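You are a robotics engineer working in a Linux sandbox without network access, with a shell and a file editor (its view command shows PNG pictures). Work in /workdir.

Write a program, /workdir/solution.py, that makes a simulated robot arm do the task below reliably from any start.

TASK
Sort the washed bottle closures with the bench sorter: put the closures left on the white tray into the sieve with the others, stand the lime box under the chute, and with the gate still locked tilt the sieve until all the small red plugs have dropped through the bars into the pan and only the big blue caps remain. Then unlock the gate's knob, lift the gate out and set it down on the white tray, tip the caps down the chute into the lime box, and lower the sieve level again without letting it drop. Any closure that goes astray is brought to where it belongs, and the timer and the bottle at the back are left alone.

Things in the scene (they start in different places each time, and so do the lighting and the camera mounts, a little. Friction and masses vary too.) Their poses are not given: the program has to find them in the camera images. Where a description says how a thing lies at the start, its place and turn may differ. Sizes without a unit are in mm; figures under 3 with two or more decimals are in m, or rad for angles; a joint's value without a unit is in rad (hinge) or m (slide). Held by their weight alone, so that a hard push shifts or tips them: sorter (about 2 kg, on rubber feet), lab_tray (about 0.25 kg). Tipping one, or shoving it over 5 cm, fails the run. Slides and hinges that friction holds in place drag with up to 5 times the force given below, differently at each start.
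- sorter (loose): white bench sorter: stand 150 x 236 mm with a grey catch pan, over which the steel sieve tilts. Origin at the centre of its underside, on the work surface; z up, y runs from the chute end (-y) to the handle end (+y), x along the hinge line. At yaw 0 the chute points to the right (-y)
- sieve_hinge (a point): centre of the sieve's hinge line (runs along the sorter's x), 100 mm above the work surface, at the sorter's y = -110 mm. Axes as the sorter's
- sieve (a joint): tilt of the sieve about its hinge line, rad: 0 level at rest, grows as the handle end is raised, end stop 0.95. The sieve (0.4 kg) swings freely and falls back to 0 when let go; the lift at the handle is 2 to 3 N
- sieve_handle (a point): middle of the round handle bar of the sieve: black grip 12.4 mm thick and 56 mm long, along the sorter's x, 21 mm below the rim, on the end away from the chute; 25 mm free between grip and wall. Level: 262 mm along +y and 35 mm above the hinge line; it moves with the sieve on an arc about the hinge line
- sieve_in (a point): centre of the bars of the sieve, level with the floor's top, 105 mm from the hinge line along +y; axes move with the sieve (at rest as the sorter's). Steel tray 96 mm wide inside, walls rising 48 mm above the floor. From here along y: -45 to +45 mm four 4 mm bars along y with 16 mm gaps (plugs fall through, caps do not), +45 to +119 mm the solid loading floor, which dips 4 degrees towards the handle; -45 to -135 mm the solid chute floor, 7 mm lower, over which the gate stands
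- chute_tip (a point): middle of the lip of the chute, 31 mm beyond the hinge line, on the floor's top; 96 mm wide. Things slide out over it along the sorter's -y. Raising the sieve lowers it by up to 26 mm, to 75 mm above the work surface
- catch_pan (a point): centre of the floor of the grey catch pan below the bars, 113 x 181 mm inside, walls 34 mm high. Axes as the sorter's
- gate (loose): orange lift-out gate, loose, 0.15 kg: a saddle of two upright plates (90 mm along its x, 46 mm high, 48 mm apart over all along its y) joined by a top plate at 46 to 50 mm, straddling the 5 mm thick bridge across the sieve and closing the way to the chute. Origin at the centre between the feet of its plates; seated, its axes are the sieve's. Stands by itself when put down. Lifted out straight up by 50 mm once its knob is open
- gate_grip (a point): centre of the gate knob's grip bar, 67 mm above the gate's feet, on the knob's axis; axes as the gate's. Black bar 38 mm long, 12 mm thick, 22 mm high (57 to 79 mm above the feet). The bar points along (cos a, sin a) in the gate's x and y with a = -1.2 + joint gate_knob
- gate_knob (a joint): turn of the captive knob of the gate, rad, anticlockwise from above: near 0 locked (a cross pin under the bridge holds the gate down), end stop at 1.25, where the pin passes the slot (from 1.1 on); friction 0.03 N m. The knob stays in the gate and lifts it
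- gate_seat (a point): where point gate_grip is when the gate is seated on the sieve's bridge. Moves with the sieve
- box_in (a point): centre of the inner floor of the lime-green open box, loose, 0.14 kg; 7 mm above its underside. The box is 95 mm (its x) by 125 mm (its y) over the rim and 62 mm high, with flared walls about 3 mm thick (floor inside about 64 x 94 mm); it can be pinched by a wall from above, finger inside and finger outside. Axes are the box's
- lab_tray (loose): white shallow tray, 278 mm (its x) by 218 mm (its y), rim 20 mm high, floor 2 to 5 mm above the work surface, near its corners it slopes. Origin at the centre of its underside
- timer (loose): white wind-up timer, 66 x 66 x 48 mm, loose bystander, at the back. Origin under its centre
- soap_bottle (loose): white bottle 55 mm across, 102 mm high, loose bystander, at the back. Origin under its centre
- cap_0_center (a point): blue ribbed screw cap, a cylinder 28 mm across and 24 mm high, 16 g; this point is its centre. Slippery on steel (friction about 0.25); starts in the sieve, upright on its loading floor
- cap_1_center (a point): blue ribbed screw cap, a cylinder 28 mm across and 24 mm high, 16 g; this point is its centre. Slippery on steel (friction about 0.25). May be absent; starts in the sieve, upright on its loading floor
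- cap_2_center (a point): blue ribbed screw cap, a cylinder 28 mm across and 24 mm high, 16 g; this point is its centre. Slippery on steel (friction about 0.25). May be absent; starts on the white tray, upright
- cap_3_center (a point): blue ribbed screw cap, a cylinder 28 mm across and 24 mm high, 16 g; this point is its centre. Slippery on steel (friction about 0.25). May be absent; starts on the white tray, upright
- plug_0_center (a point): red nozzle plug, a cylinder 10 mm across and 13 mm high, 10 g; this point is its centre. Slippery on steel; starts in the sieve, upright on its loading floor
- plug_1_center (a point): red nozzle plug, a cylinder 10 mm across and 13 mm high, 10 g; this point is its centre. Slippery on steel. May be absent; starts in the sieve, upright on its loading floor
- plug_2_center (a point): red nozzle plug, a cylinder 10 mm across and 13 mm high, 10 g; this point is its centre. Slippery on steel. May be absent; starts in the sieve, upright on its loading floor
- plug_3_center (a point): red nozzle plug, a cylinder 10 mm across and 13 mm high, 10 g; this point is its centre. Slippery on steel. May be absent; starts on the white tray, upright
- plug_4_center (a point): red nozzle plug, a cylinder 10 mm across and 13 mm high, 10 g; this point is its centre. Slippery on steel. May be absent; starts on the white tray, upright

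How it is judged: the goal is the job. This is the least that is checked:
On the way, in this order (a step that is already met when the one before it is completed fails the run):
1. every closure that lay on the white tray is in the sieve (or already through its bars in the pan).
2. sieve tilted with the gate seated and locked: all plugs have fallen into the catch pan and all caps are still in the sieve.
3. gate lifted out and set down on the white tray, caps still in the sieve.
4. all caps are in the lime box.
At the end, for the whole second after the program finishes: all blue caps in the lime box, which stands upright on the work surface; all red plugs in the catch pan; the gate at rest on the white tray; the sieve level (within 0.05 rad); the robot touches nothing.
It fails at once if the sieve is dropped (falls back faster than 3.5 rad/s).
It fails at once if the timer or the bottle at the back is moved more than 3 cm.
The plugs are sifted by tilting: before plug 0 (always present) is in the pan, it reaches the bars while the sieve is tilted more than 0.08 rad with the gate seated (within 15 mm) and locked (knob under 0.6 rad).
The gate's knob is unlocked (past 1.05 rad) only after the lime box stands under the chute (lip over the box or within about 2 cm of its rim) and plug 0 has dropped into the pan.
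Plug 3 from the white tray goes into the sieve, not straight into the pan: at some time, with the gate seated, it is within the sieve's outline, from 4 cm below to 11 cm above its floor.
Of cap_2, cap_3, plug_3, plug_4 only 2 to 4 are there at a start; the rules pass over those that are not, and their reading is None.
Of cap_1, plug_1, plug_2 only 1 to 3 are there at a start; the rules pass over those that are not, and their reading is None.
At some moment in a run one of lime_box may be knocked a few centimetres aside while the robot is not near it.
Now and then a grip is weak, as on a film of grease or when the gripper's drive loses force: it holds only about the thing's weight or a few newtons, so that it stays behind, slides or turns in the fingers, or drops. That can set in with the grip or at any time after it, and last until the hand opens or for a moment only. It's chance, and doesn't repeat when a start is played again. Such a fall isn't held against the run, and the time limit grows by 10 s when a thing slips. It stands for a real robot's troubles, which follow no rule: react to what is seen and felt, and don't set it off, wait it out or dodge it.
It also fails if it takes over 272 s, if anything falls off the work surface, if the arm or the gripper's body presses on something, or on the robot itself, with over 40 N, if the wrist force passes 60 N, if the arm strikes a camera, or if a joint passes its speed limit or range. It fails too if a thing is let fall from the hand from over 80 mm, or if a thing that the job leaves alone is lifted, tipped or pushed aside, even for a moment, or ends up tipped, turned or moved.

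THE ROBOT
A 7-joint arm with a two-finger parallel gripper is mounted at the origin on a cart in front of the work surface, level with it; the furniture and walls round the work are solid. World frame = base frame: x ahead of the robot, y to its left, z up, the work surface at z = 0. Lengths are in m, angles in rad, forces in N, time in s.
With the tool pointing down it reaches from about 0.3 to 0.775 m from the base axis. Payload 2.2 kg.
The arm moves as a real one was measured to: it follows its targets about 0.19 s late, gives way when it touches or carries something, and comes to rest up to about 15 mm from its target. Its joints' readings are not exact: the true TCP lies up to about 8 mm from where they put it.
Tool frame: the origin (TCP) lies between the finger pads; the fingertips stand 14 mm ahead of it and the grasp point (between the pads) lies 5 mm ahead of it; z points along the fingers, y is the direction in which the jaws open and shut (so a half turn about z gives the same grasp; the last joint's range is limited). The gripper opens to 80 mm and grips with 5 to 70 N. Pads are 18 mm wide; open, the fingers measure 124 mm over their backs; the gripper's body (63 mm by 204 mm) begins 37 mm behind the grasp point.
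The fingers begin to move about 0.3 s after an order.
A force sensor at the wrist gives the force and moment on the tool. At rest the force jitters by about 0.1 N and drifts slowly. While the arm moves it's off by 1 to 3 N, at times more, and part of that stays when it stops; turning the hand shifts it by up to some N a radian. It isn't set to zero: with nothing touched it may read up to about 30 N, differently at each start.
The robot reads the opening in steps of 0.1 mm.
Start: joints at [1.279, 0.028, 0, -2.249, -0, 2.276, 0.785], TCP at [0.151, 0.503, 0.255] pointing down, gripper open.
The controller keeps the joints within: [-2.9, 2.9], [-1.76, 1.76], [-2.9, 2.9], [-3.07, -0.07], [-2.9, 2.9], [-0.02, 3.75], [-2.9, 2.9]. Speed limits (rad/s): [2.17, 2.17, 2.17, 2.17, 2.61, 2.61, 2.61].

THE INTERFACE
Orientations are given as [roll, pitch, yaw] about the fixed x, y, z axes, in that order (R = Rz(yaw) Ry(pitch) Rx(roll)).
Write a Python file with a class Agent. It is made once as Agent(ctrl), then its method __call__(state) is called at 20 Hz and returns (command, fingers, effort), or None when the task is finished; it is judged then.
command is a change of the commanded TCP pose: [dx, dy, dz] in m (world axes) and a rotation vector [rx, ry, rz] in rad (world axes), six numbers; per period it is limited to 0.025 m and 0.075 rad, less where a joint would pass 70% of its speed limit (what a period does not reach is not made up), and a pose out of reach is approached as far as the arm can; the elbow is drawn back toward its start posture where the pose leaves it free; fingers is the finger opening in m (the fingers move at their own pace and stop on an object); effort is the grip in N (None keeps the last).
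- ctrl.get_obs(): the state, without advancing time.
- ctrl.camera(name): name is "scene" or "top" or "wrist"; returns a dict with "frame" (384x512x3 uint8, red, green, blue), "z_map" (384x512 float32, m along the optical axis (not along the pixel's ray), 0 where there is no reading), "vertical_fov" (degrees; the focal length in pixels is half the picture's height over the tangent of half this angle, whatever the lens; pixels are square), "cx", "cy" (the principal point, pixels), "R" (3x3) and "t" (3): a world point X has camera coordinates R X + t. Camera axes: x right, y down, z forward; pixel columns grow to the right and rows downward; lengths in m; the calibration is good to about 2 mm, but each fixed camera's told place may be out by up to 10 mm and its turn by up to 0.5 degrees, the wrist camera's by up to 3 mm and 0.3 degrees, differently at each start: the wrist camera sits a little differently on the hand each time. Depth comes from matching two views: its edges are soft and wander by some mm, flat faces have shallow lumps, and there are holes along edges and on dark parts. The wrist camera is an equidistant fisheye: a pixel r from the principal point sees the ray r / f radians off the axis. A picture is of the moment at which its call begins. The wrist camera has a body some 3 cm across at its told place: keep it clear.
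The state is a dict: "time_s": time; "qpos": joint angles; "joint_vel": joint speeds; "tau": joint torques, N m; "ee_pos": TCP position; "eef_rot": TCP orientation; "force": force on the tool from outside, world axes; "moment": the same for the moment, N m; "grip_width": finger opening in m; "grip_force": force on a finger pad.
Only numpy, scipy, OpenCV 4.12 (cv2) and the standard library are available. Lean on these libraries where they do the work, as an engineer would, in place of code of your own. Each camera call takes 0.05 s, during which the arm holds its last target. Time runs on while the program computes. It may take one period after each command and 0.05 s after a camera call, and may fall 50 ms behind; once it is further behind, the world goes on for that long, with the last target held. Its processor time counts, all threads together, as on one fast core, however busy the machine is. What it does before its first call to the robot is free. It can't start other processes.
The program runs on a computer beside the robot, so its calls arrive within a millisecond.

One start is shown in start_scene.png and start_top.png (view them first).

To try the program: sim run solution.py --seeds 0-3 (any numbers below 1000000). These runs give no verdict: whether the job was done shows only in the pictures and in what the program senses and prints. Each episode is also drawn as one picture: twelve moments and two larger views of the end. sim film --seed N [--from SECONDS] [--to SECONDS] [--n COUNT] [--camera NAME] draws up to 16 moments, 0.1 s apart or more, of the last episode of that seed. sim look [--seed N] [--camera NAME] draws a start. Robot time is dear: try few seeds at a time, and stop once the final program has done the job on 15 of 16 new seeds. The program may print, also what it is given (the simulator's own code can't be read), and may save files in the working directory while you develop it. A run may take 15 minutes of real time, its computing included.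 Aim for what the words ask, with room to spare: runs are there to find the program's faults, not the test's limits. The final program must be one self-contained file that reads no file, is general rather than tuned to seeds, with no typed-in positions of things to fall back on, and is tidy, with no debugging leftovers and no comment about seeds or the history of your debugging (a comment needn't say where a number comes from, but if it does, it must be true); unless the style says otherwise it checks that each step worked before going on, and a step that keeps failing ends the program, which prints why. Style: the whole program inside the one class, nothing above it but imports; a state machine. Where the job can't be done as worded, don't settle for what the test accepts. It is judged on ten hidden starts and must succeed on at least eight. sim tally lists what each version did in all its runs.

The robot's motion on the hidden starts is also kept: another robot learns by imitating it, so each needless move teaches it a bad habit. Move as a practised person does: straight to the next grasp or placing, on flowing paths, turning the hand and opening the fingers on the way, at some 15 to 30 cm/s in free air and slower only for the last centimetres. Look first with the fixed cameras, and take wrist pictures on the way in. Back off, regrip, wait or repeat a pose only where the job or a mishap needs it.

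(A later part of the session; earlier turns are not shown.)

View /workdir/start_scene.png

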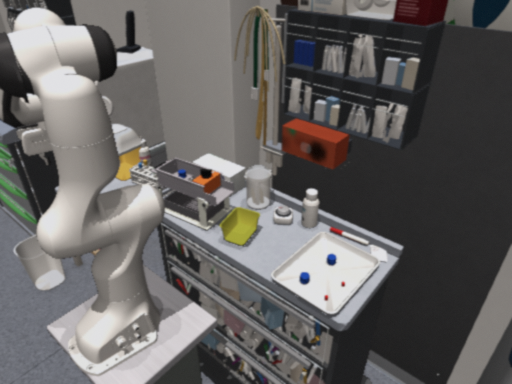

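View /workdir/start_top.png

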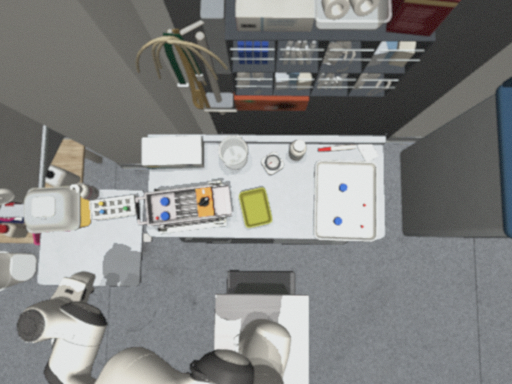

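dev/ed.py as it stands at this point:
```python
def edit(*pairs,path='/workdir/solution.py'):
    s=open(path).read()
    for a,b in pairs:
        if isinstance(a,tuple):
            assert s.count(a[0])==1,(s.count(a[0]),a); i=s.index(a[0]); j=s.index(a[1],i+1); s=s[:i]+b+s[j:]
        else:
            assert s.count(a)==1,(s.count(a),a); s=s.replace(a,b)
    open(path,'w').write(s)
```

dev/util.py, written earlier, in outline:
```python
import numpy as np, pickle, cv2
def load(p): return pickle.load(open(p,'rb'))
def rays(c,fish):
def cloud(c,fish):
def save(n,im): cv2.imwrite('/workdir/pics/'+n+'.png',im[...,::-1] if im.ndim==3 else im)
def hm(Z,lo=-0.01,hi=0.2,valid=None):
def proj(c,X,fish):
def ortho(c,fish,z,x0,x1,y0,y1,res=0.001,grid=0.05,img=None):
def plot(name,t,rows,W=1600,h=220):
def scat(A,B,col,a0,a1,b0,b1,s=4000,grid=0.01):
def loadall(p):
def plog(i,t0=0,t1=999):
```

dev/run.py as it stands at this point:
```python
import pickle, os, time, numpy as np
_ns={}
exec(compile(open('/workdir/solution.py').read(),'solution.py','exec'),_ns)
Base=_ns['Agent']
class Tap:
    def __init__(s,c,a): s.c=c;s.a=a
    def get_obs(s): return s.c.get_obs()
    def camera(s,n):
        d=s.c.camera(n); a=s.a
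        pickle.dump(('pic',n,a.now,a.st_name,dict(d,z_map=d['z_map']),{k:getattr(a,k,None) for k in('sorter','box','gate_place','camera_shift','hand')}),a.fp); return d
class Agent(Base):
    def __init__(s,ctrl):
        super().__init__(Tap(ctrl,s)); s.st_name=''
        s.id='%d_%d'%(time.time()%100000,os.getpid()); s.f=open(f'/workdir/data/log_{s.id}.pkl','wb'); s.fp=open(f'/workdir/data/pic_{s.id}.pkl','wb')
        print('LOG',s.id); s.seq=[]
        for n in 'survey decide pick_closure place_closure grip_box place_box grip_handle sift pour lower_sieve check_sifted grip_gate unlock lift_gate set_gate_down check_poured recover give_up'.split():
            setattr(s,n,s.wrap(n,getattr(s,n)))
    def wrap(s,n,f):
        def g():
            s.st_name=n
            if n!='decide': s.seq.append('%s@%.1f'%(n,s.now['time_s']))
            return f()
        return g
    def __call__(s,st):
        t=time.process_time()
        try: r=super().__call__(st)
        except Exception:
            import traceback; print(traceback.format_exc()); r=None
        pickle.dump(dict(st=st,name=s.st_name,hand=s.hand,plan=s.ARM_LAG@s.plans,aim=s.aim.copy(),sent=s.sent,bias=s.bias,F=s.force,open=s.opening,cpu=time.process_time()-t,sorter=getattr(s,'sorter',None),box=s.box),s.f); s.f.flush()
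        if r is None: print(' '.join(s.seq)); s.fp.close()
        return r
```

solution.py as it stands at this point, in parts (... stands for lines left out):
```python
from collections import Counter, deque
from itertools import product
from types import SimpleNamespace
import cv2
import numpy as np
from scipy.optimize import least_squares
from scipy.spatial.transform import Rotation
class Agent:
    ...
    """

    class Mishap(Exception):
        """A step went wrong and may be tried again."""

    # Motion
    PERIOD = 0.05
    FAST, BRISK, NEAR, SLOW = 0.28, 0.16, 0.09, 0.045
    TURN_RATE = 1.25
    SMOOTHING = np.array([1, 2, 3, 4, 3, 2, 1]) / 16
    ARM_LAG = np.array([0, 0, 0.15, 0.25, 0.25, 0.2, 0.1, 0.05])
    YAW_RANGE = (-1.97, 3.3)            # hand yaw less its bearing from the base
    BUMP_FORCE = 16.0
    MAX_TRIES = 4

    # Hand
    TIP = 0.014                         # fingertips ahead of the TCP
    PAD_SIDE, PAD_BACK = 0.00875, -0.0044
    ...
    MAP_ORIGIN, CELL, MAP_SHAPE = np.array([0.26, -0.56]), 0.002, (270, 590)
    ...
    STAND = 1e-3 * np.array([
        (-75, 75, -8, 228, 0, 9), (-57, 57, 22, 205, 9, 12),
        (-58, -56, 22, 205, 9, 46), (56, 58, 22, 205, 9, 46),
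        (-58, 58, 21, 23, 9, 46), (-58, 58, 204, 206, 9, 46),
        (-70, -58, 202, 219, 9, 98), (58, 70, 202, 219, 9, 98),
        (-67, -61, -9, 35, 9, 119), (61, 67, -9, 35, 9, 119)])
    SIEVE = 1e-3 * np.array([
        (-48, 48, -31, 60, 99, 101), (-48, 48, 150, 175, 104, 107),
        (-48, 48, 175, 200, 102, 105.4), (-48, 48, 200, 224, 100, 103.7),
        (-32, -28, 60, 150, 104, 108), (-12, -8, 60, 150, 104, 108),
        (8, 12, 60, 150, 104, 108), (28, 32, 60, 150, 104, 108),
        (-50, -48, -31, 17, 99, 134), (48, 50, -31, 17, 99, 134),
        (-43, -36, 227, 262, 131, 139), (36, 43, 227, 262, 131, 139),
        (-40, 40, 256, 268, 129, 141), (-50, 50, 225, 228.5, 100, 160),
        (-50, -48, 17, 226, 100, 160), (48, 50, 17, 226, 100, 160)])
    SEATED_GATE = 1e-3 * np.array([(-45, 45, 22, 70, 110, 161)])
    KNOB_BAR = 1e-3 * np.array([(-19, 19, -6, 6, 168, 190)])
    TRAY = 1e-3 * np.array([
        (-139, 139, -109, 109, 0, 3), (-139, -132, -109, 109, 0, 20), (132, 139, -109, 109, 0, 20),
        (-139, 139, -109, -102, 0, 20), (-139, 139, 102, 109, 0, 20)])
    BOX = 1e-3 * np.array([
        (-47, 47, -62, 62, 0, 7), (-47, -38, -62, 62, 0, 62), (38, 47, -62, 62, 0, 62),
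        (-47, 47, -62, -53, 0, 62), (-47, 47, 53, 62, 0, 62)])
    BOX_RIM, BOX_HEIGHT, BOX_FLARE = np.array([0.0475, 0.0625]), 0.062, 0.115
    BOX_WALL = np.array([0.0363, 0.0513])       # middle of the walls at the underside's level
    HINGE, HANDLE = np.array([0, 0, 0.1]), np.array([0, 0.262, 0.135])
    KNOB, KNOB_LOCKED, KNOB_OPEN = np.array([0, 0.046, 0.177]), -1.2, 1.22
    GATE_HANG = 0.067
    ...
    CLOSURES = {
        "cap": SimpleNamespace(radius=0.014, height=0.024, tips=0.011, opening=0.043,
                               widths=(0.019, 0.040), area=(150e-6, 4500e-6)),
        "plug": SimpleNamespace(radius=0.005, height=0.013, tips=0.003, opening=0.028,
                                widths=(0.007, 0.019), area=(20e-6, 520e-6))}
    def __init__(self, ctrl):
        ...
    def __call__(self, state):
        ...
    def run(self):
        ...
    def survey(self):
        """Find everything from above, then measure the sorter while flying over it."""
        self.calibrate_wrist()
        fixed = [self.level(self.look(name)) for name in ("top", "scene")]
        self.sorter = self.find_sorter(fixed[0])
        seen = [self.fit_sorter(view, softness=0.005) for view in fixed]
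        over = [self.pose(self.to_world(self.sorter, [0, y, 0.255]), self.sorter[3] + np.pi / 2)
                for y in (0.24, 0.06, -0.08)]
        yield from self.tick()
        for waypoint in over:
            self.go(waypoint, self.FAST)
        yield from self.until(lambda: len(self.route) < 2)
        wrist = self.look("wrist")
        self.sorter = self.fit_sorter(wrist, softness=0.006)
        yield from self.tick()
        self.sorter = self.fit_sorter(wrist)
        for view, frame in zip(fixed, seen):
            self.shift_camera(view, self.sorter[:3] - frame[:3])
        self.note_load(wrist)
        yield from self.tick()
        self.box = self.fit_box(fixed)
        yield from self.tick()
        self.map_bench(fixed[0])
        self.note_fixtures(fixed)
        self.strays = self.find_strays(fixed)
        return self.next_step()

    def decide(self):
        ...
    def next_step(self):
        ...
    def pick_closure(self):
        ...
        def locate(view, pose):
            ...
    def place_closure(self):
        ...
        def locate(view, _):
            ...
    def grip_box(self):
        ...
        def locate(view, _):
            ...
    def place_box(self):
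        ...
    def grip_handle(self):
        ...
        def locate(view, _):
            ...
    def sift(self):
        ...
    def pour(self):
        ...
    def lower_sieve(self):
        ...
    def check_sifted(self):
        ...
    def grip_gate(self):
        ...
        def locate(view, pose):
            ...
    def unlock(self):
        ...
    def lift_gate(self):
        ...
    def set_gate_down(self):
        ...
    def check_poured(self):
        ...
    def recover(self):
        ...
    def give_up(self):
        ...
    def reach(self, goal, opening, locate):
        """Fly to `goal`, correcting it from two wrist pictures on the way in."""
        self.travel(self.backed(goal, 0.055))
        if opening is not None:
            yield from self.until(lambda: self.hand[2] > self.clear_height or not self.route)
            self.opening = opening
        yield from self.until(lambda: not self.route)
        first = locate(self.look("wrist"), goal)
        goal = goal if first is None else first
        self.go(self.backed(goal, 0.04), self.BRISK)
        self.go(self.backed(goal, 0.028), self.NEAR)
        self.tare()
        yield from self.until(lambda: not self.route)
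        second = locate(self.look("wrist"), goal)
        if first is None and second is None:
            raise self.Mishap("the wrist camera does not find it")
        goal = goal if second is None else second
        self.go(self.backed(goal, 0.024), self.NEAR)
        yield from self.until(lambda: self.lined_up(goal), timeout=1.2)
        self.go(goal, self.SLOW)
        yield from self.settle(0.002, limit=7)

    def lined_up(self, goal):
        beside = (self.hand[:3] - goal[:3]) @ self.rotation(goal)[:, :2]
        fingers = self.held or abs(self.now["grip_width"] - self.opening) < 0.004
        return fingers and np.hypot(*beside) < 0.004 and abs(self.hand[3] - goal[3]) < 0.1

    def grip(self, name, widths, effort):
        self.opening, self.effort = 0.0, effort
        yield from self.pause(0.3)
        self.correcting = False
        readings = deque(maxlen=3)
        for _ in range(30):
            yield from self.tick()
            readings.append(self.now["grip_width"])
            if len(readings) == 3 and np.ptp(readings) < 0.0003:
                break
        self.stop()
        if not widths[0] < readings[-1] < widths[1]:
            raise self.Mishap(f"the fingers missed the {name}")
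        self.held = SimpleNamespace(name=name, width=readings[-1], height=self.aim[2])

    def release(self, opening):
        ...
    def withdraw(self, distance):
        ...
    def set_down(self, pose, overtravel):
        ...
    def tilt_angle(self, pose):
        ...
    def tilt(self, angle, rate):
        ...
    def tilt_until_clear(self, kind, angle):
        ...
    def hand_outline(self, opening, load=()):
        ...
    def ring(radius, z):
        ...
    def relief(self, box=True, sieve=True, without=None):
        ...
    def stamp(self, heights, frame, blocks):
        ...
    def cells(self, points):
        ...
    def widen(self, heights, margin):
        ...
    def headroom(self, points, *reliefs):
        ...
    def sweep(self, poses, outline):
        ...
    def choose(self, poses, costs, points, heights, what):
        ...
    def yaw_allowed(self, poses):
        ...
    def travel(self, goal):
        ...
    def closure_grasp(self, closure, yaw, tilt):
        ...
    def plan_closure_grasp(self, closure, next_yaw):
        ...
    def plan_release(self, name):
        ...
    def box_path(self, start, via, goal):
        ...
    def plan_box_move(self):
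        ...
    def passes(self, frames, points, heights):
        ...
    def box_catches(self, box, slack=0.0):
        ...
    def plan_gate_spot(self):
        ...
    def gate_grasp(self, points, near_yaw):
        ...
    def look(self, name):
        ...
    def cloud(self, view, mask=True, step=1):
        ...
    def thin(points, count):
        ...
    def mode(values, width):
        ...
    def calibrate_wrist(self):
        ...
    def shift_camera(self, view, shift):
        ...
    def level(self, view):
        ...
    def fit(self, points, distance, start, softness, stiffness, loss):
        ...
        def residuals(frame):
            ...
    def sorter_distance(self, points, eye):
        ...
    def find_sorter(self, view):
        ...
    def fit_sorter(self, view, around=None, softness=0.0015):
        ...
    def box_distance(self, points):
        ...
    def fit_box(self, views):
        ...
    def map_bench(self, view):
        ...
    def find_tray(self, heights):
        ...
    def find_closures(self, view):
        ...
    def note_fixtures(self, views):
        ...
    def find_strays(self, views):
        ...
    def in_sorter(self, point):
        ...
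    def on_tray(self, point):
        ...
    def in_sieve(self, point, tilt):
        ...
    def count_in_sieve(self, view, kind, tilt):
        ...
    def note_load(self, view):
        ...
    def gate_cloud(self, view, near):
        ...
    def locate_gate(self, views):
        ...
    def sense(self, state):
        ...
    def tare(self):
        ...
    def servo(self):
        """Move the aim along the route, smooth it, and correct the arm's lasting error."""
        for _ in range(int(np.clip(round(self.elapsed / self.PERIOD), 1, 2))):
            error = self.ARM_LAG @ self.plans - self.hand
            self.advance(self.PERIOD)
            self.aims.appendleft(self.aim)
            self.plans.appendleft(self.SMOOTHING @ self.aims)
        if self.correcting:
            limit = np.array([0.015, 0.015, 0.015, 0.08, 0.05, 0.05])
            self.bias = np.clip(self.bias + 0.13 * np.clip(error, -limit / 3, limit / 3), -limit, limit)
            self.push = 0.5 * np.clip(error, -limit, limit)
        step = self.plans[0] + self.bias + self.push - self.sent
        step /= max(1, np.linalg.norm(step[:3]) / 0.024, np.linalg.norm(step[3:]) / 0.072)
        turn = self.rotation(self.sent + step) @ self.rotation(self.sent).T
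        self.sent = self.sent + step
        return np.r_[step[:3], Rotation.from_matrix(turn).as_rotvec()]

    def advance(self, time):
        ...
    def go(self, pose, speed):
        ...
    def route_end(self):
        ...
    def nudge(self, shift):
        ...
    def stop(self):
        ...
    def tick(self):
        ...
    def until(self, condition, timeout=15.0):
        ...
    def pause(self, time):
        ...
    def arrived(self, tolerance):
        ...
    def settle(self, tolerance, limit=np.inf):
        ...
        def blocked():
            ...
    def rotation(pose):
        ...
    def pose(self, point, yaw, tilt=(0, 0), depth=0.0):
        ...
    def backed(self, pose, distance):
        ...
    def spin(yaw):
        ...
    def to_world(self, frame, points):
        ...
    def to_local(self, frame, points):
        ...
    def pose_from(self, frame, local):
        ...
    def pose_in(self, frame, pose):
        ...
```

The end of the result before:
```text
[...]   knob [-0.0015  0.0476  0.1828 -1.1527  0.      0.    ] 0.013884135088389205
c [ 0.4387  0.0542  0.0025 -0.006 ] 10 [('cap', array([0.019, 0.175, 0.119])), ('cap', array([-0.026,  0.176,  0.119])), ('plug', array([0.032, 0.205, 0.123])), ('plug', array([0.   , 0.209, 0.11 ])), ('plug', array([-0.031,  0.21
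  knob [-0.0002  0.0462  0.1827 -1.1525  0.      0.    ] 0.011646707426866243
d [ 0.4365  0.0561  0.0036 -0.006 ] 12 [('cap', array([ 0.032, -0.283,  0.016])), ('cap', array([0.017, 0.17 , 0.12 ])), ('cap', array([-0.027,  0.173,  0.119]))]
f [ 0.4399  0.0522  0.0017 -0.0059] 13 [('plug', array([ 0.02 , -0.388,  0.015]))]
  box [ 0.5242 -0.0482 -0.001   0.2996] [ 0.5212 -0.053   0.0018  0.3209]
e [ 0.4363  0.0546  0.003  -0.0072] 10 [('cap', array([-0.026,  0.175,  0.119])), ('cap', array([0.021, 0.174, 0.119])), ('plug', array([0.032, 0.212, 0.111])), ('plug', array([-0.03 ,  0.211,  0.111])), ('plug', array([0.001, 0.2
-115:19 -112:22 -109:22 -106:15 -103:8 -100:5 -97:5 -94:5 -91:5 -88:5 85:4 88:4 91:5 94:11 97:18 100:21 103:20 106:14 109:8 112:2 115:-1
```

```bash
cd /workdir/dev; python3 - <<'E'
from ed import edit
edit(
('''        fixed = [self.level(self.look(name)) for name in ("top", "scene")]
        self.sorter = self.find_sorter(fixed[0])
        seen = [self.fit_sorter(view, softness=0.005) for view in fixed]
''','''        top, scene = fixed = [self.level(self.look(name)) for name in ("top", "scene")]
        self.sorter = self.find_sorter(top)
        self.sorter = from_top = self.fit_sorter(top, softness=0.005)
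        self.box = self.fit_box([top])
        self.shift_camera(scene, (self.box - self.fit_box([scene]))[:3] * [1, 1, 0])
'''),
(('        for view, frame in zip(fixed, seen):','        self.note_fixtures'),'''        shift = (self.sorter - from_top)[:3]
        self.box[:3] += shift
        for view in fixed:
            self.shift_camera(view, shift)
        self.note_load(wrist)
        yield from self.tick()
        self.map_bench(top)
'''),
('-132, -109','-130, -109'),('(132, 139','(130, 139'),('-102, 0, 20','-100, 0, 20'),('139, 102, 109','139, 100, 109'),
)
E
cd ..; sim run dev/run.py --seeds 0
```

```text
seed 0: ran (20.18 s, 0.08 s of it while the program computed)
  peaks (forces smoothed over 0.04 s; joint_speed as a share of its limit): {'wrist_N': 3.05, 'joint_speed': 0.38}
  printed:
    LOG 24282_1218
    Traceback (most recent call last):
      File "/workdir/dev/run.py", line 26, in __call__
        try: r=super().__call__(st)
               ~~~~~~~~~~~~~~~~^^^^
      File "solution.py", line 103, in __call__
        next(self.machine)
        ~~~~^^^^^^^^^^^^^^
      File "solution.py", line 115, in run
        state = yield from getattr(self, state)()
                ^^^^^^^^^^^^^^^^^^^^^^^^^^^^^^^^^
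      File "solution.py", line 192, in pick_closure
        self.strays.remove(closure)
        ~~~~~~~~~~~~~~~~~~^^^^^^^^^
    ValueError: The truth value of an array with more than one element is ambiguous. Use a.any() or a.all()
    
    survey@0.0 pick_closure@2.2 place_closure@5.6 pick_closure@9.9 place_closure@14.7 pick_closure@18.9
seed 0 drawn, picture: /workdir/pics/film_10_0.png
1 run
```

```bash
cd /workdir/dev; python3 - <<'E'
from ed import edit
edit(('self.strays.remove(closure)','self.strays = [c for c in self.strays if c is not closure]'))
from util import *
plog('24282_1218');sheet('24282_1218',sc=.9,n=12)
E
```

View /workdir/pics/p.png

View /workdir/pics/w.png

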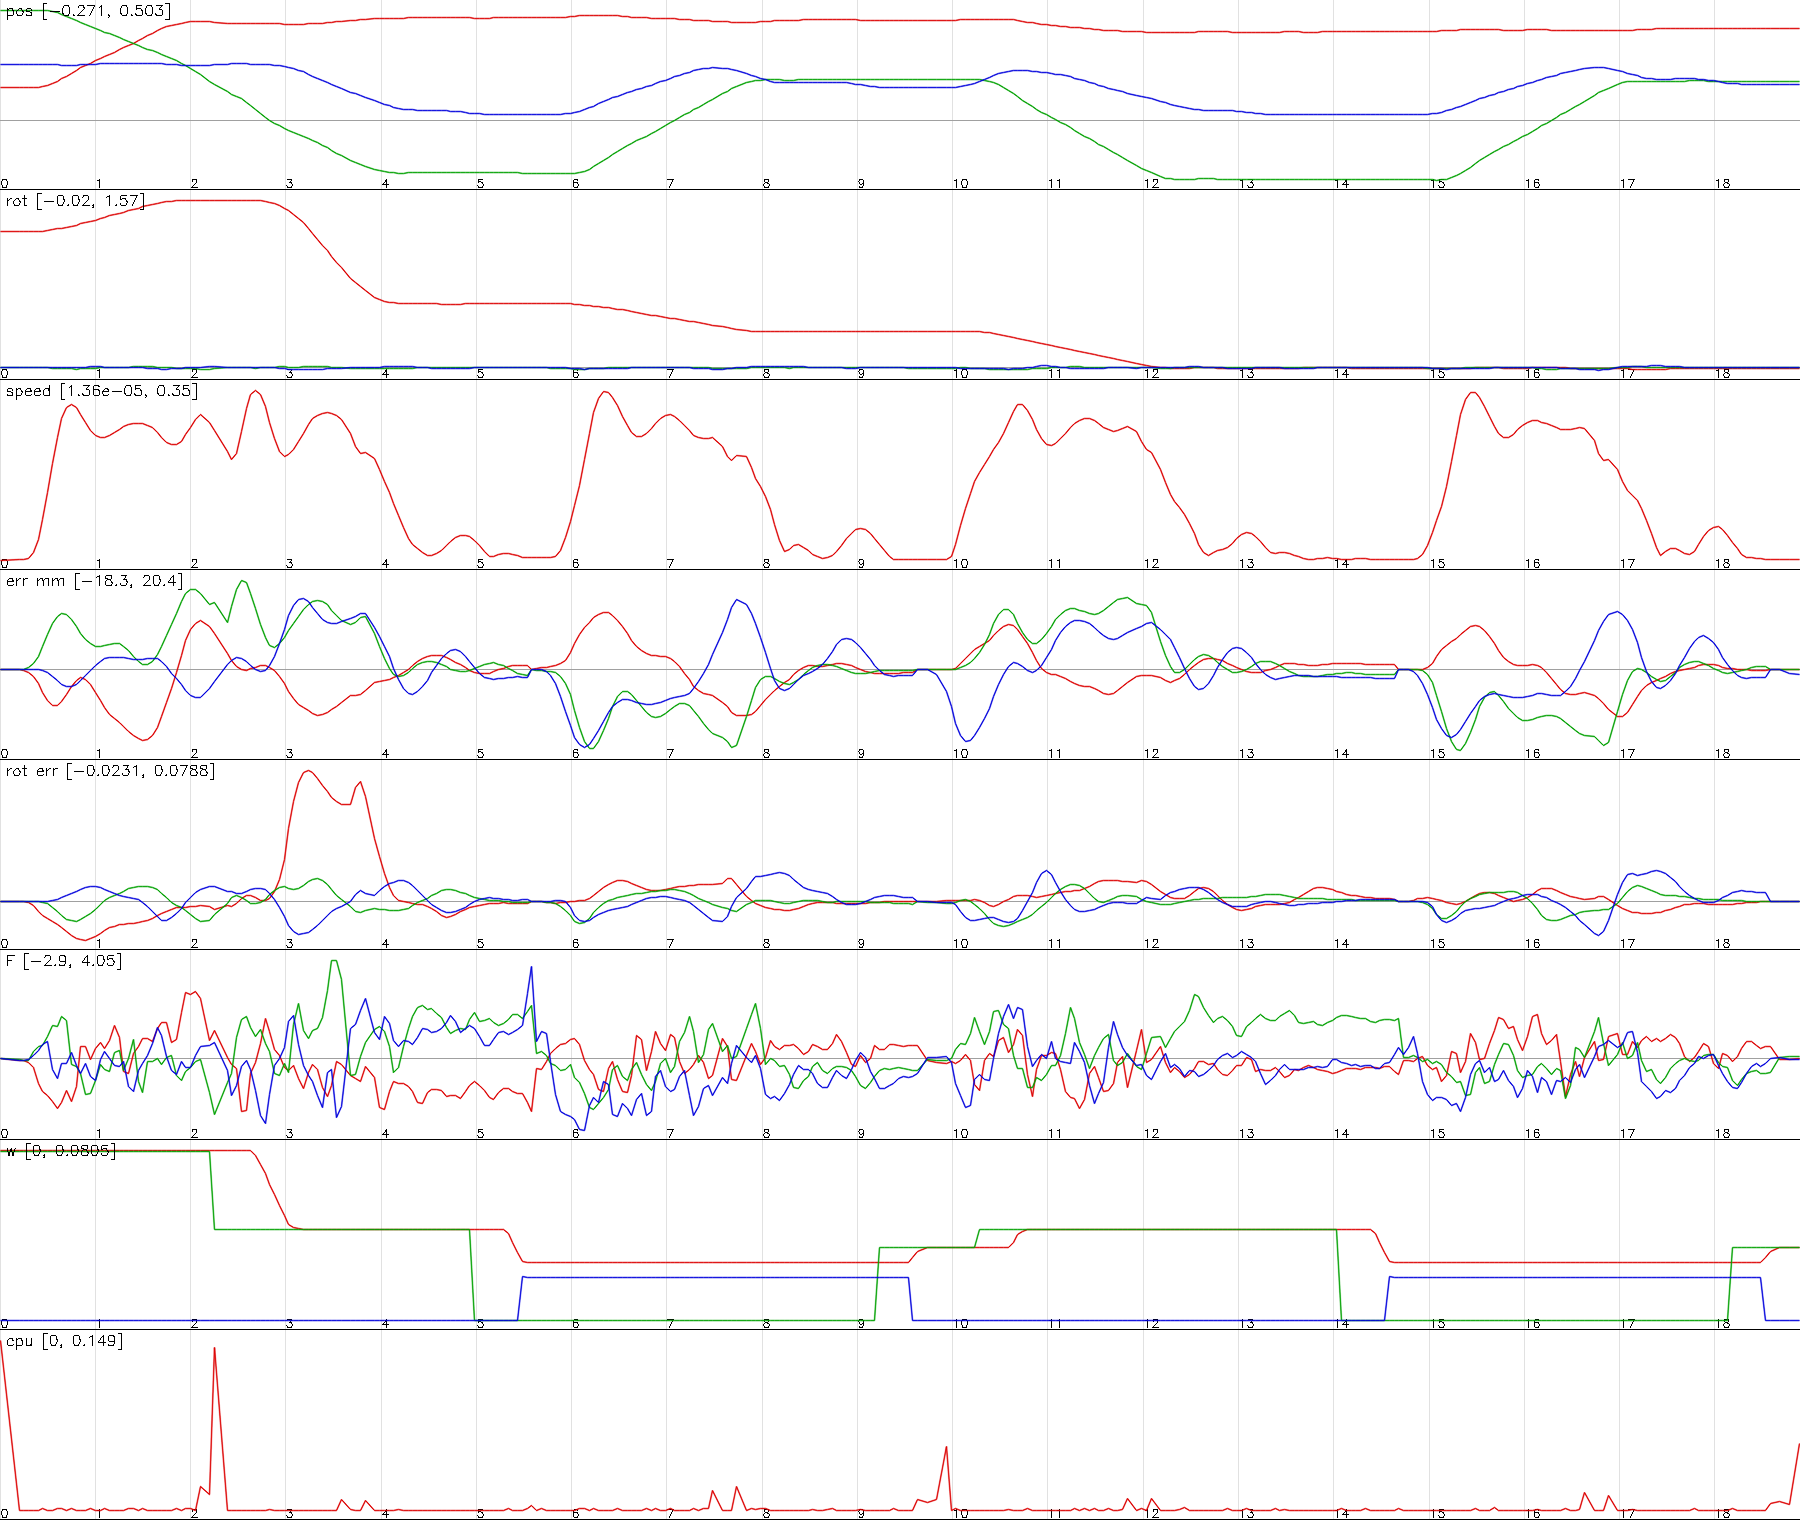

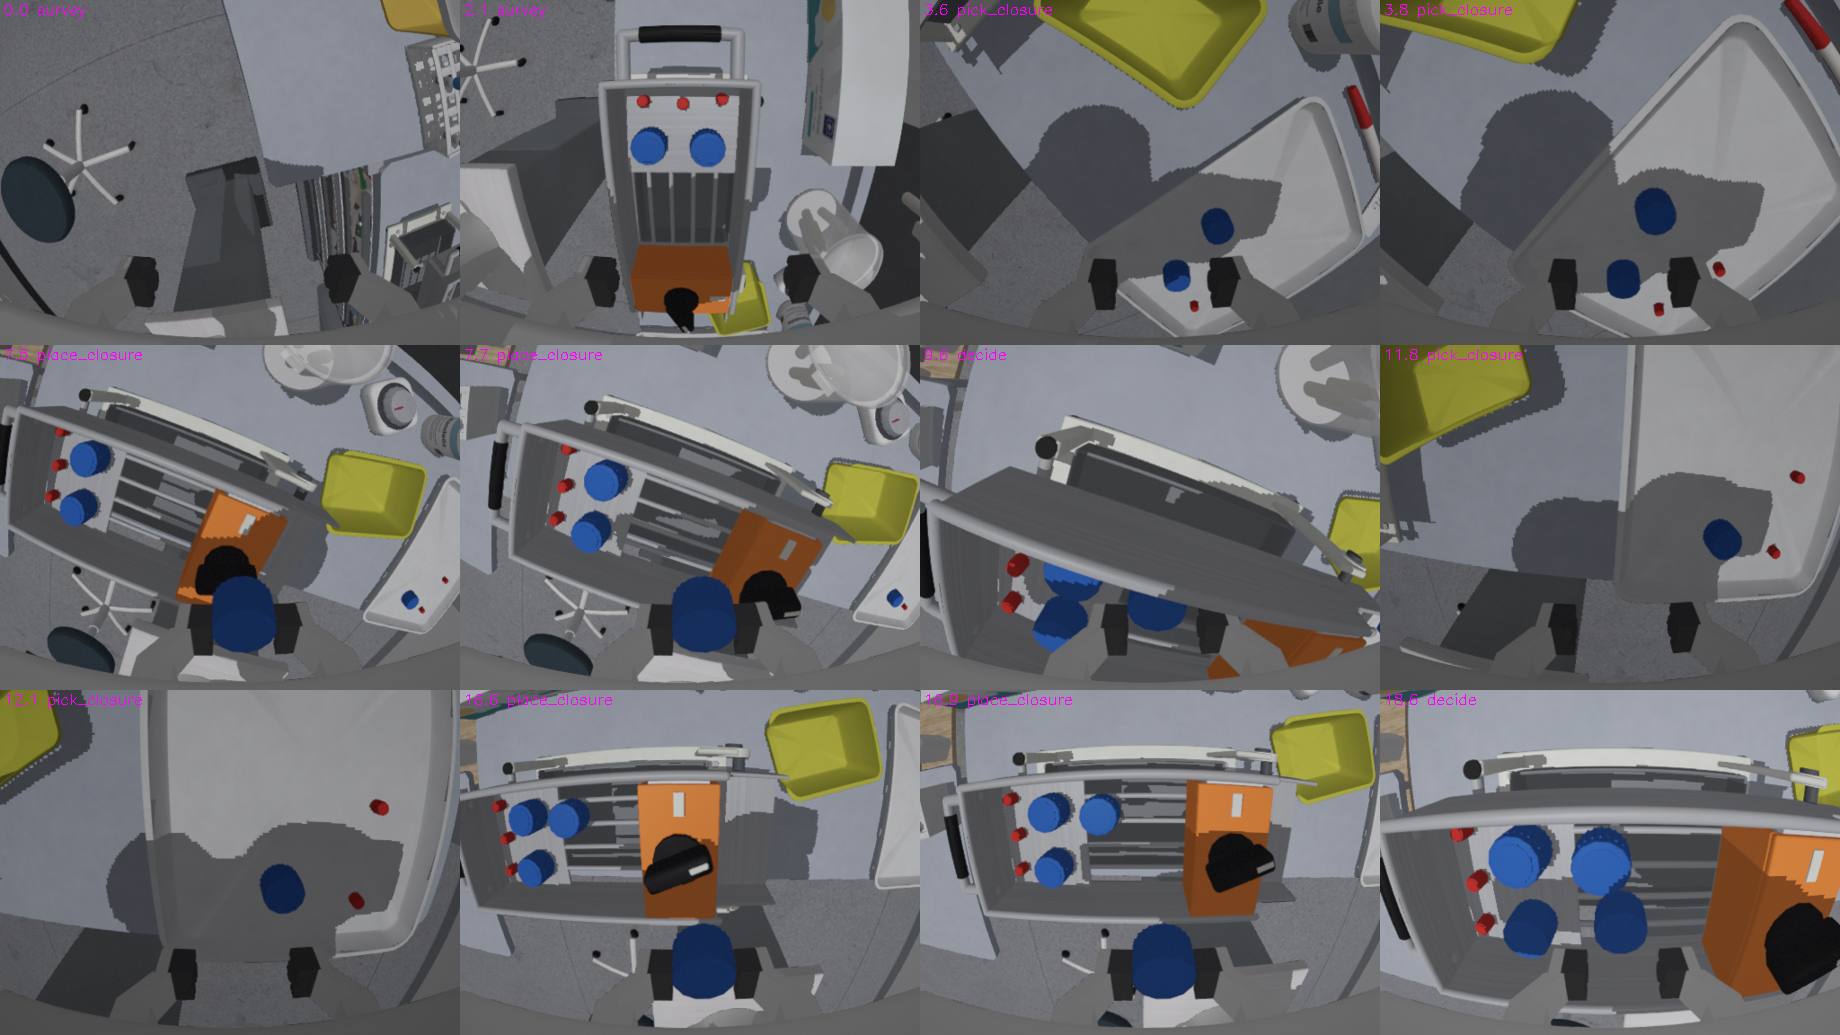

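```bash
cd /workdir/dev; python3 - <<'E'
from util import *
from scipy.optimize import nnls
np.set_printoptions(precision=3,suppress=True,linewidth=200)
L=loadall('/workdir/data/log_24282_1218.pkl')
t=np.array([l['st']['time_s'] for l in L]);H=np.array([l['hand'] for l in L]);S=np.array([l['sent'] for l in L])
V=np.gradient(H,t,axis=0)
for k in range(4):
    A=np.stack([S[np.clip(np.searchsorted(t,t-0.05*j+0.01)-1,0,None),k] for j in range(1,13)],1)
    sg=-np.tanh(V[:,k]/(0.01 if k<3 else .05))
    A2=np.c_[A-H[:,k:k+1],sg*1e-3]; A2=np.vstack([A2,np.r_[np.ones(12),0]*10])
    w,_=nnls(A2,np.r_[np.zeros(len(t)),10]); r=(A2@w)[:-1]
    print(k,w,'lag',(w[:12]*np.arange(1,13)).sum()*.05,'rms',r.std()*1e3)
B=np.array([l['bias'] for l in L])
plot('p',t,[('bias',B[:,:3]*1e3),('rb',B[:,3:]),('s-h',(S-H)[:,:3]*1e3),('v',V[:,:3]),('q',[l['st']['qpos'] for l in L])])
E
```

View /workdir/pics/p.png

```text
0 [0.217 0.    0.    0.    0.496 0.287 0.    0.    0.    0.    0.    0.    3.434] lag 0.22099009552432963 rms 6.34149038109058
1 [0.076 0.    0.038 0.26  0.272 0.355 0.    0.    0.    0.    0.    0.    1.385] lag 0.23585926668755022 rms 3.048726592319586
2 [0.028 0.    0.003 0.169 0.134 0.265 0.258 0.142 0.    0.    0.    0.    0.008] lag 0.29606259142762265 rms 1.9446786290317872
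3 [0.262 0.025 0.022 0.    0.434 0.    0.043 0.071 0.    0.    0.    0.143 4.092] lag 0.25680426005574014 rms 10.270589068269935
```

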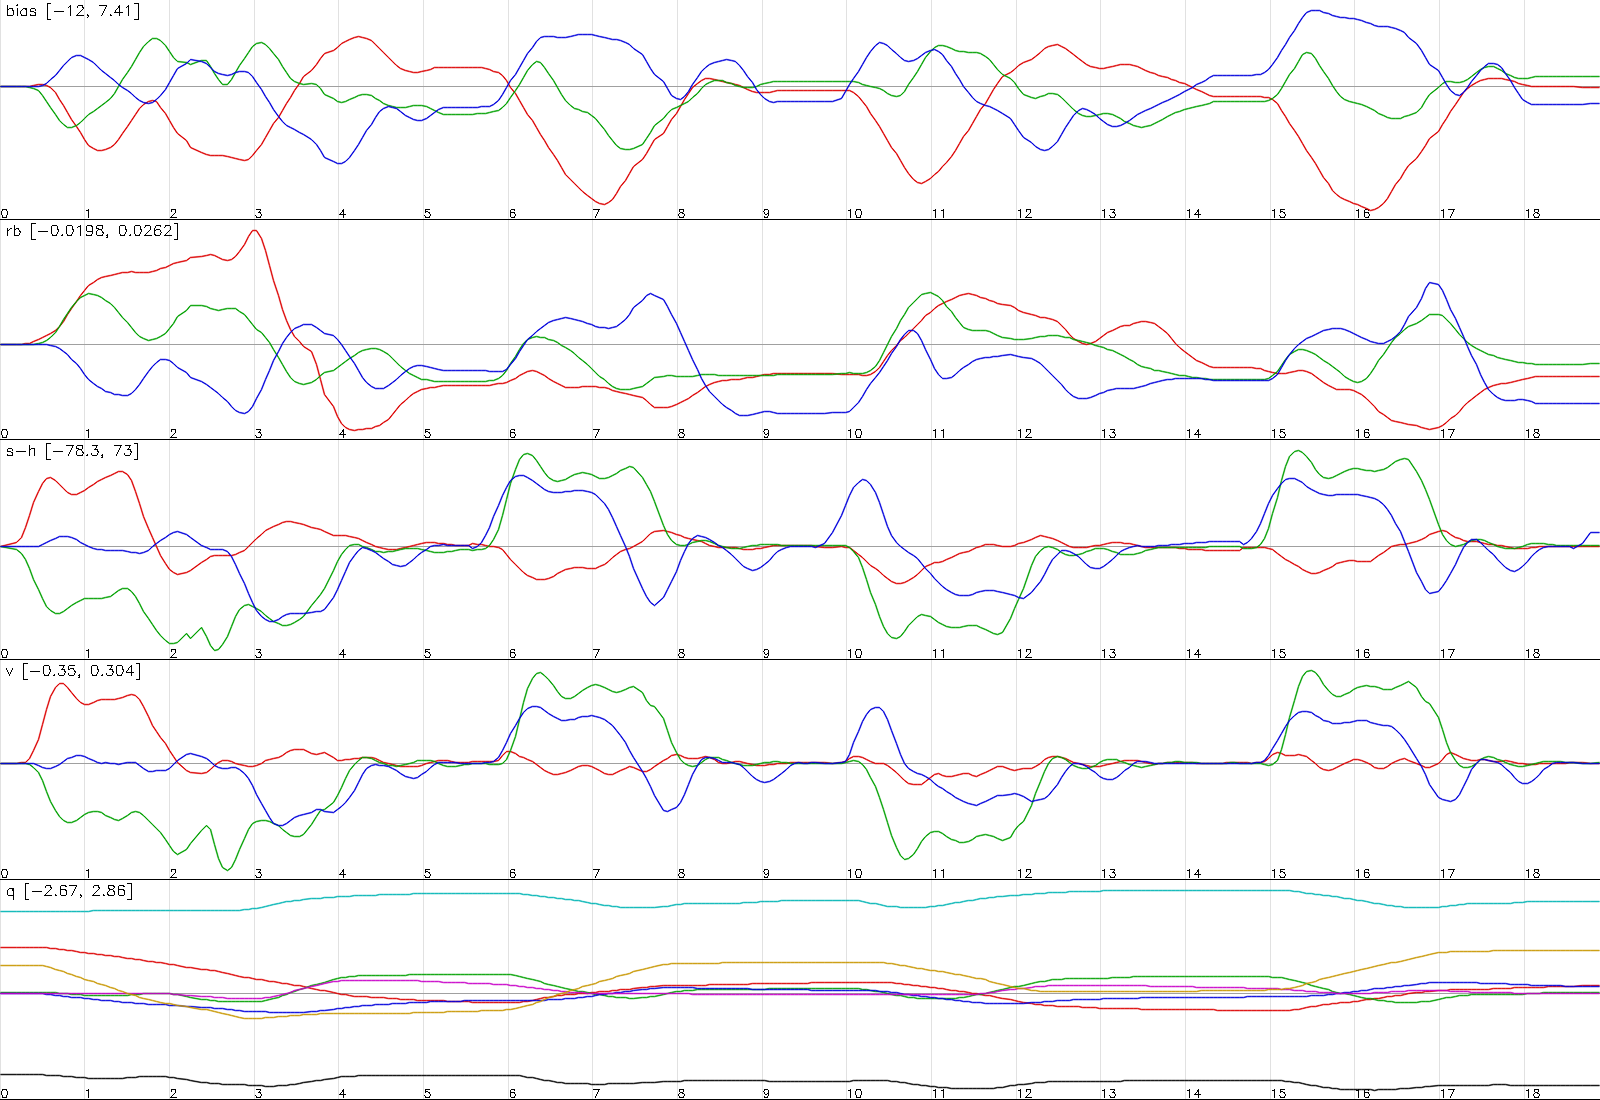

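```bash
cd /workdir/dev; python3 - <<'E'
from ed import edit
edit(
('np.array([1, 2, 3, 4, 3, 2, 1]) / 16','np.array([1, 2, 3, 4, 5, 4, 3, 2, 1]) / 25'),
('[0, 0, 0.15, 0.25, 0.25, 0.2, 0.1, 0.05]','[0, 0, 0.08, 0.25, 0.28, 0.25, 0.1, 0.04]'),
('self.push = 0.5 *','self.push = 0.35 *'),
('0.28, 0.16, 0.09, 0.045','0.27, 0.17, 0.09, 0.05'),
(('        self.travel(self.backed(goal, 0.055))','    def grip(self'),'''        self.travel(self.backed(goal, 0.06))
        if opening is not None:
            yield from self.until(lambda: self.hand[2] > self.clear_height or not self.route)
            self.opening = opening
        yield from self.until(lambda: not self.route)
        self.go(self.backed(goal, 0.05), self.NEAR)
        first = locate(self.look("wrist"), goal)
        goal = goal if first is None else first
        self.route.clear()
        self.go(self.backed(goal, 0.048), self.BRISK)
        self.go(self.backed(goal, 0.024), 0.06)
        self.tare()
        yield from self.until(lambda: not self.route)
        second = locate(self.look("wrist"), goal)
        if first is None and second is None:
            raise self.Mishap("the wrist camera does not find it")
        goal = goal if second is None else second
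        above = self.backed(goal, 0.021)
        tolerance = 0.02 if np.linalg.norm(above[:3] - self.aim[:3]) < 0.007 else 0.004
        self.go(above, self.NEAR)
        yield from self.until(lambda: self.lined_up(goal, tolerance), timeout=1.2)
        self.go(goal, self.SLOW)
        yield from self.settle(0.0025, limit=7)

    def lined_up(self, goal, tolerance):
        beside = (self.hand[:3] - goal[:3]) @ self.rotation(goal)[:, :2]
        fingers = self.held or abs(self.now["grip_width"] - self.opening) < 0.004
        return fingers and np.hypot(*beside) < tolerance and abs(self.hand[3] - goal[3]) < 10 * tolerance

'''),
('''        self.map_bench(top)
''','''        self.map_bench(top)
        yield from self.tick()
'''),
('for y in (0.24, 0.06, -0.08)]','for y in (0.24, 0.04, -0.1)]'),
)
edit(('plan=s.ARM_LAG@s.plans','plan=pl'),('        t=time.process_time()\n','        t=time.process_time()\n'),('        pickle.dump(dict(st','        pl=s.ARM_LAG[1:]@np.array(s.plans)[:-1]*0+s.ARM_LAG[:-1]@np.array(s.plans)[1:]/s.ARM_LAG[:-1].sum()\n        pickle.dump(dict(st'),path='run.py')
E
cd ..; sim run dev/run.py --seeds 0
```

```text
seed 0: ran (60.15 s)
  peaks (forces smoothed over 0.04 s; joint_speed as a share of its limit): {'wrist_N': 9.62, 'joint_speed': 0.53}
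  printed:
    LOG 24381_1304
    Traceback (most recent call last):
      File "/workdir/dev/run.py", line 26, in __call__
        try: r=super().__call__(st)
               ~~~~~~~~~~~~~~~~^^^^
      File "solution.py", line 103, in __call__
        next(self.machine)
        ~~~~^^^^^^^^^^^^^^
      File "solution.py", line 115, in run
        state = yield from getattr(self, state)()
                ^^^^^^^^^^^^^^^^^^^^^^^^^^^^^^^^^
      File "solution.py", line 160, in decide
        views.append(self.look(name))
                     ~~~~~~~~~^^^^^^
      File "solution.py", line 739, in look
        shot = self.ctrl.camera(name)
      File "/workdir/dev/run.py", line 10, in camera
        pickle.dump(('pic',n,a.now,a.st_name,dict(d,z_map=d['z_map']),{k:getattr(a,k,None) for k in('sorter','box','gate_place','camera_shift','hand')}),a.fp); return d
        ~~~~~~~~~~~^^^^^^^^^^^^^^^^^^^^^^^^^^^^^^^^^^^^^^^^^^^^^^^^^^^^^^^^^^^^^^^^^^^^^^^^^^^^^^^^^^^^^^^^^^^^^^^^^^^^^^^^^^^^^^^^^^^^^^^^^^^^^^^^^^^^^^^^^^^
    OSError: [Errno 27] File too large
    
    survey@0.0 pick_closure@2.5 place_closure@5.7 pick_closure@9.8 place_closure@13.7 pick_closure@17.8 place_closure@21.9 pick_closure@26.6 place_closure@30.9 grip_box@35.6 place_box@40.1 grip_handle@43.1 sift@46.8 lower_sieve@49.6 grip_box@51.9 place_box@55.8
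seed 0 drawn, picture: /workdir/pics/film_11_0.png
1 run
```

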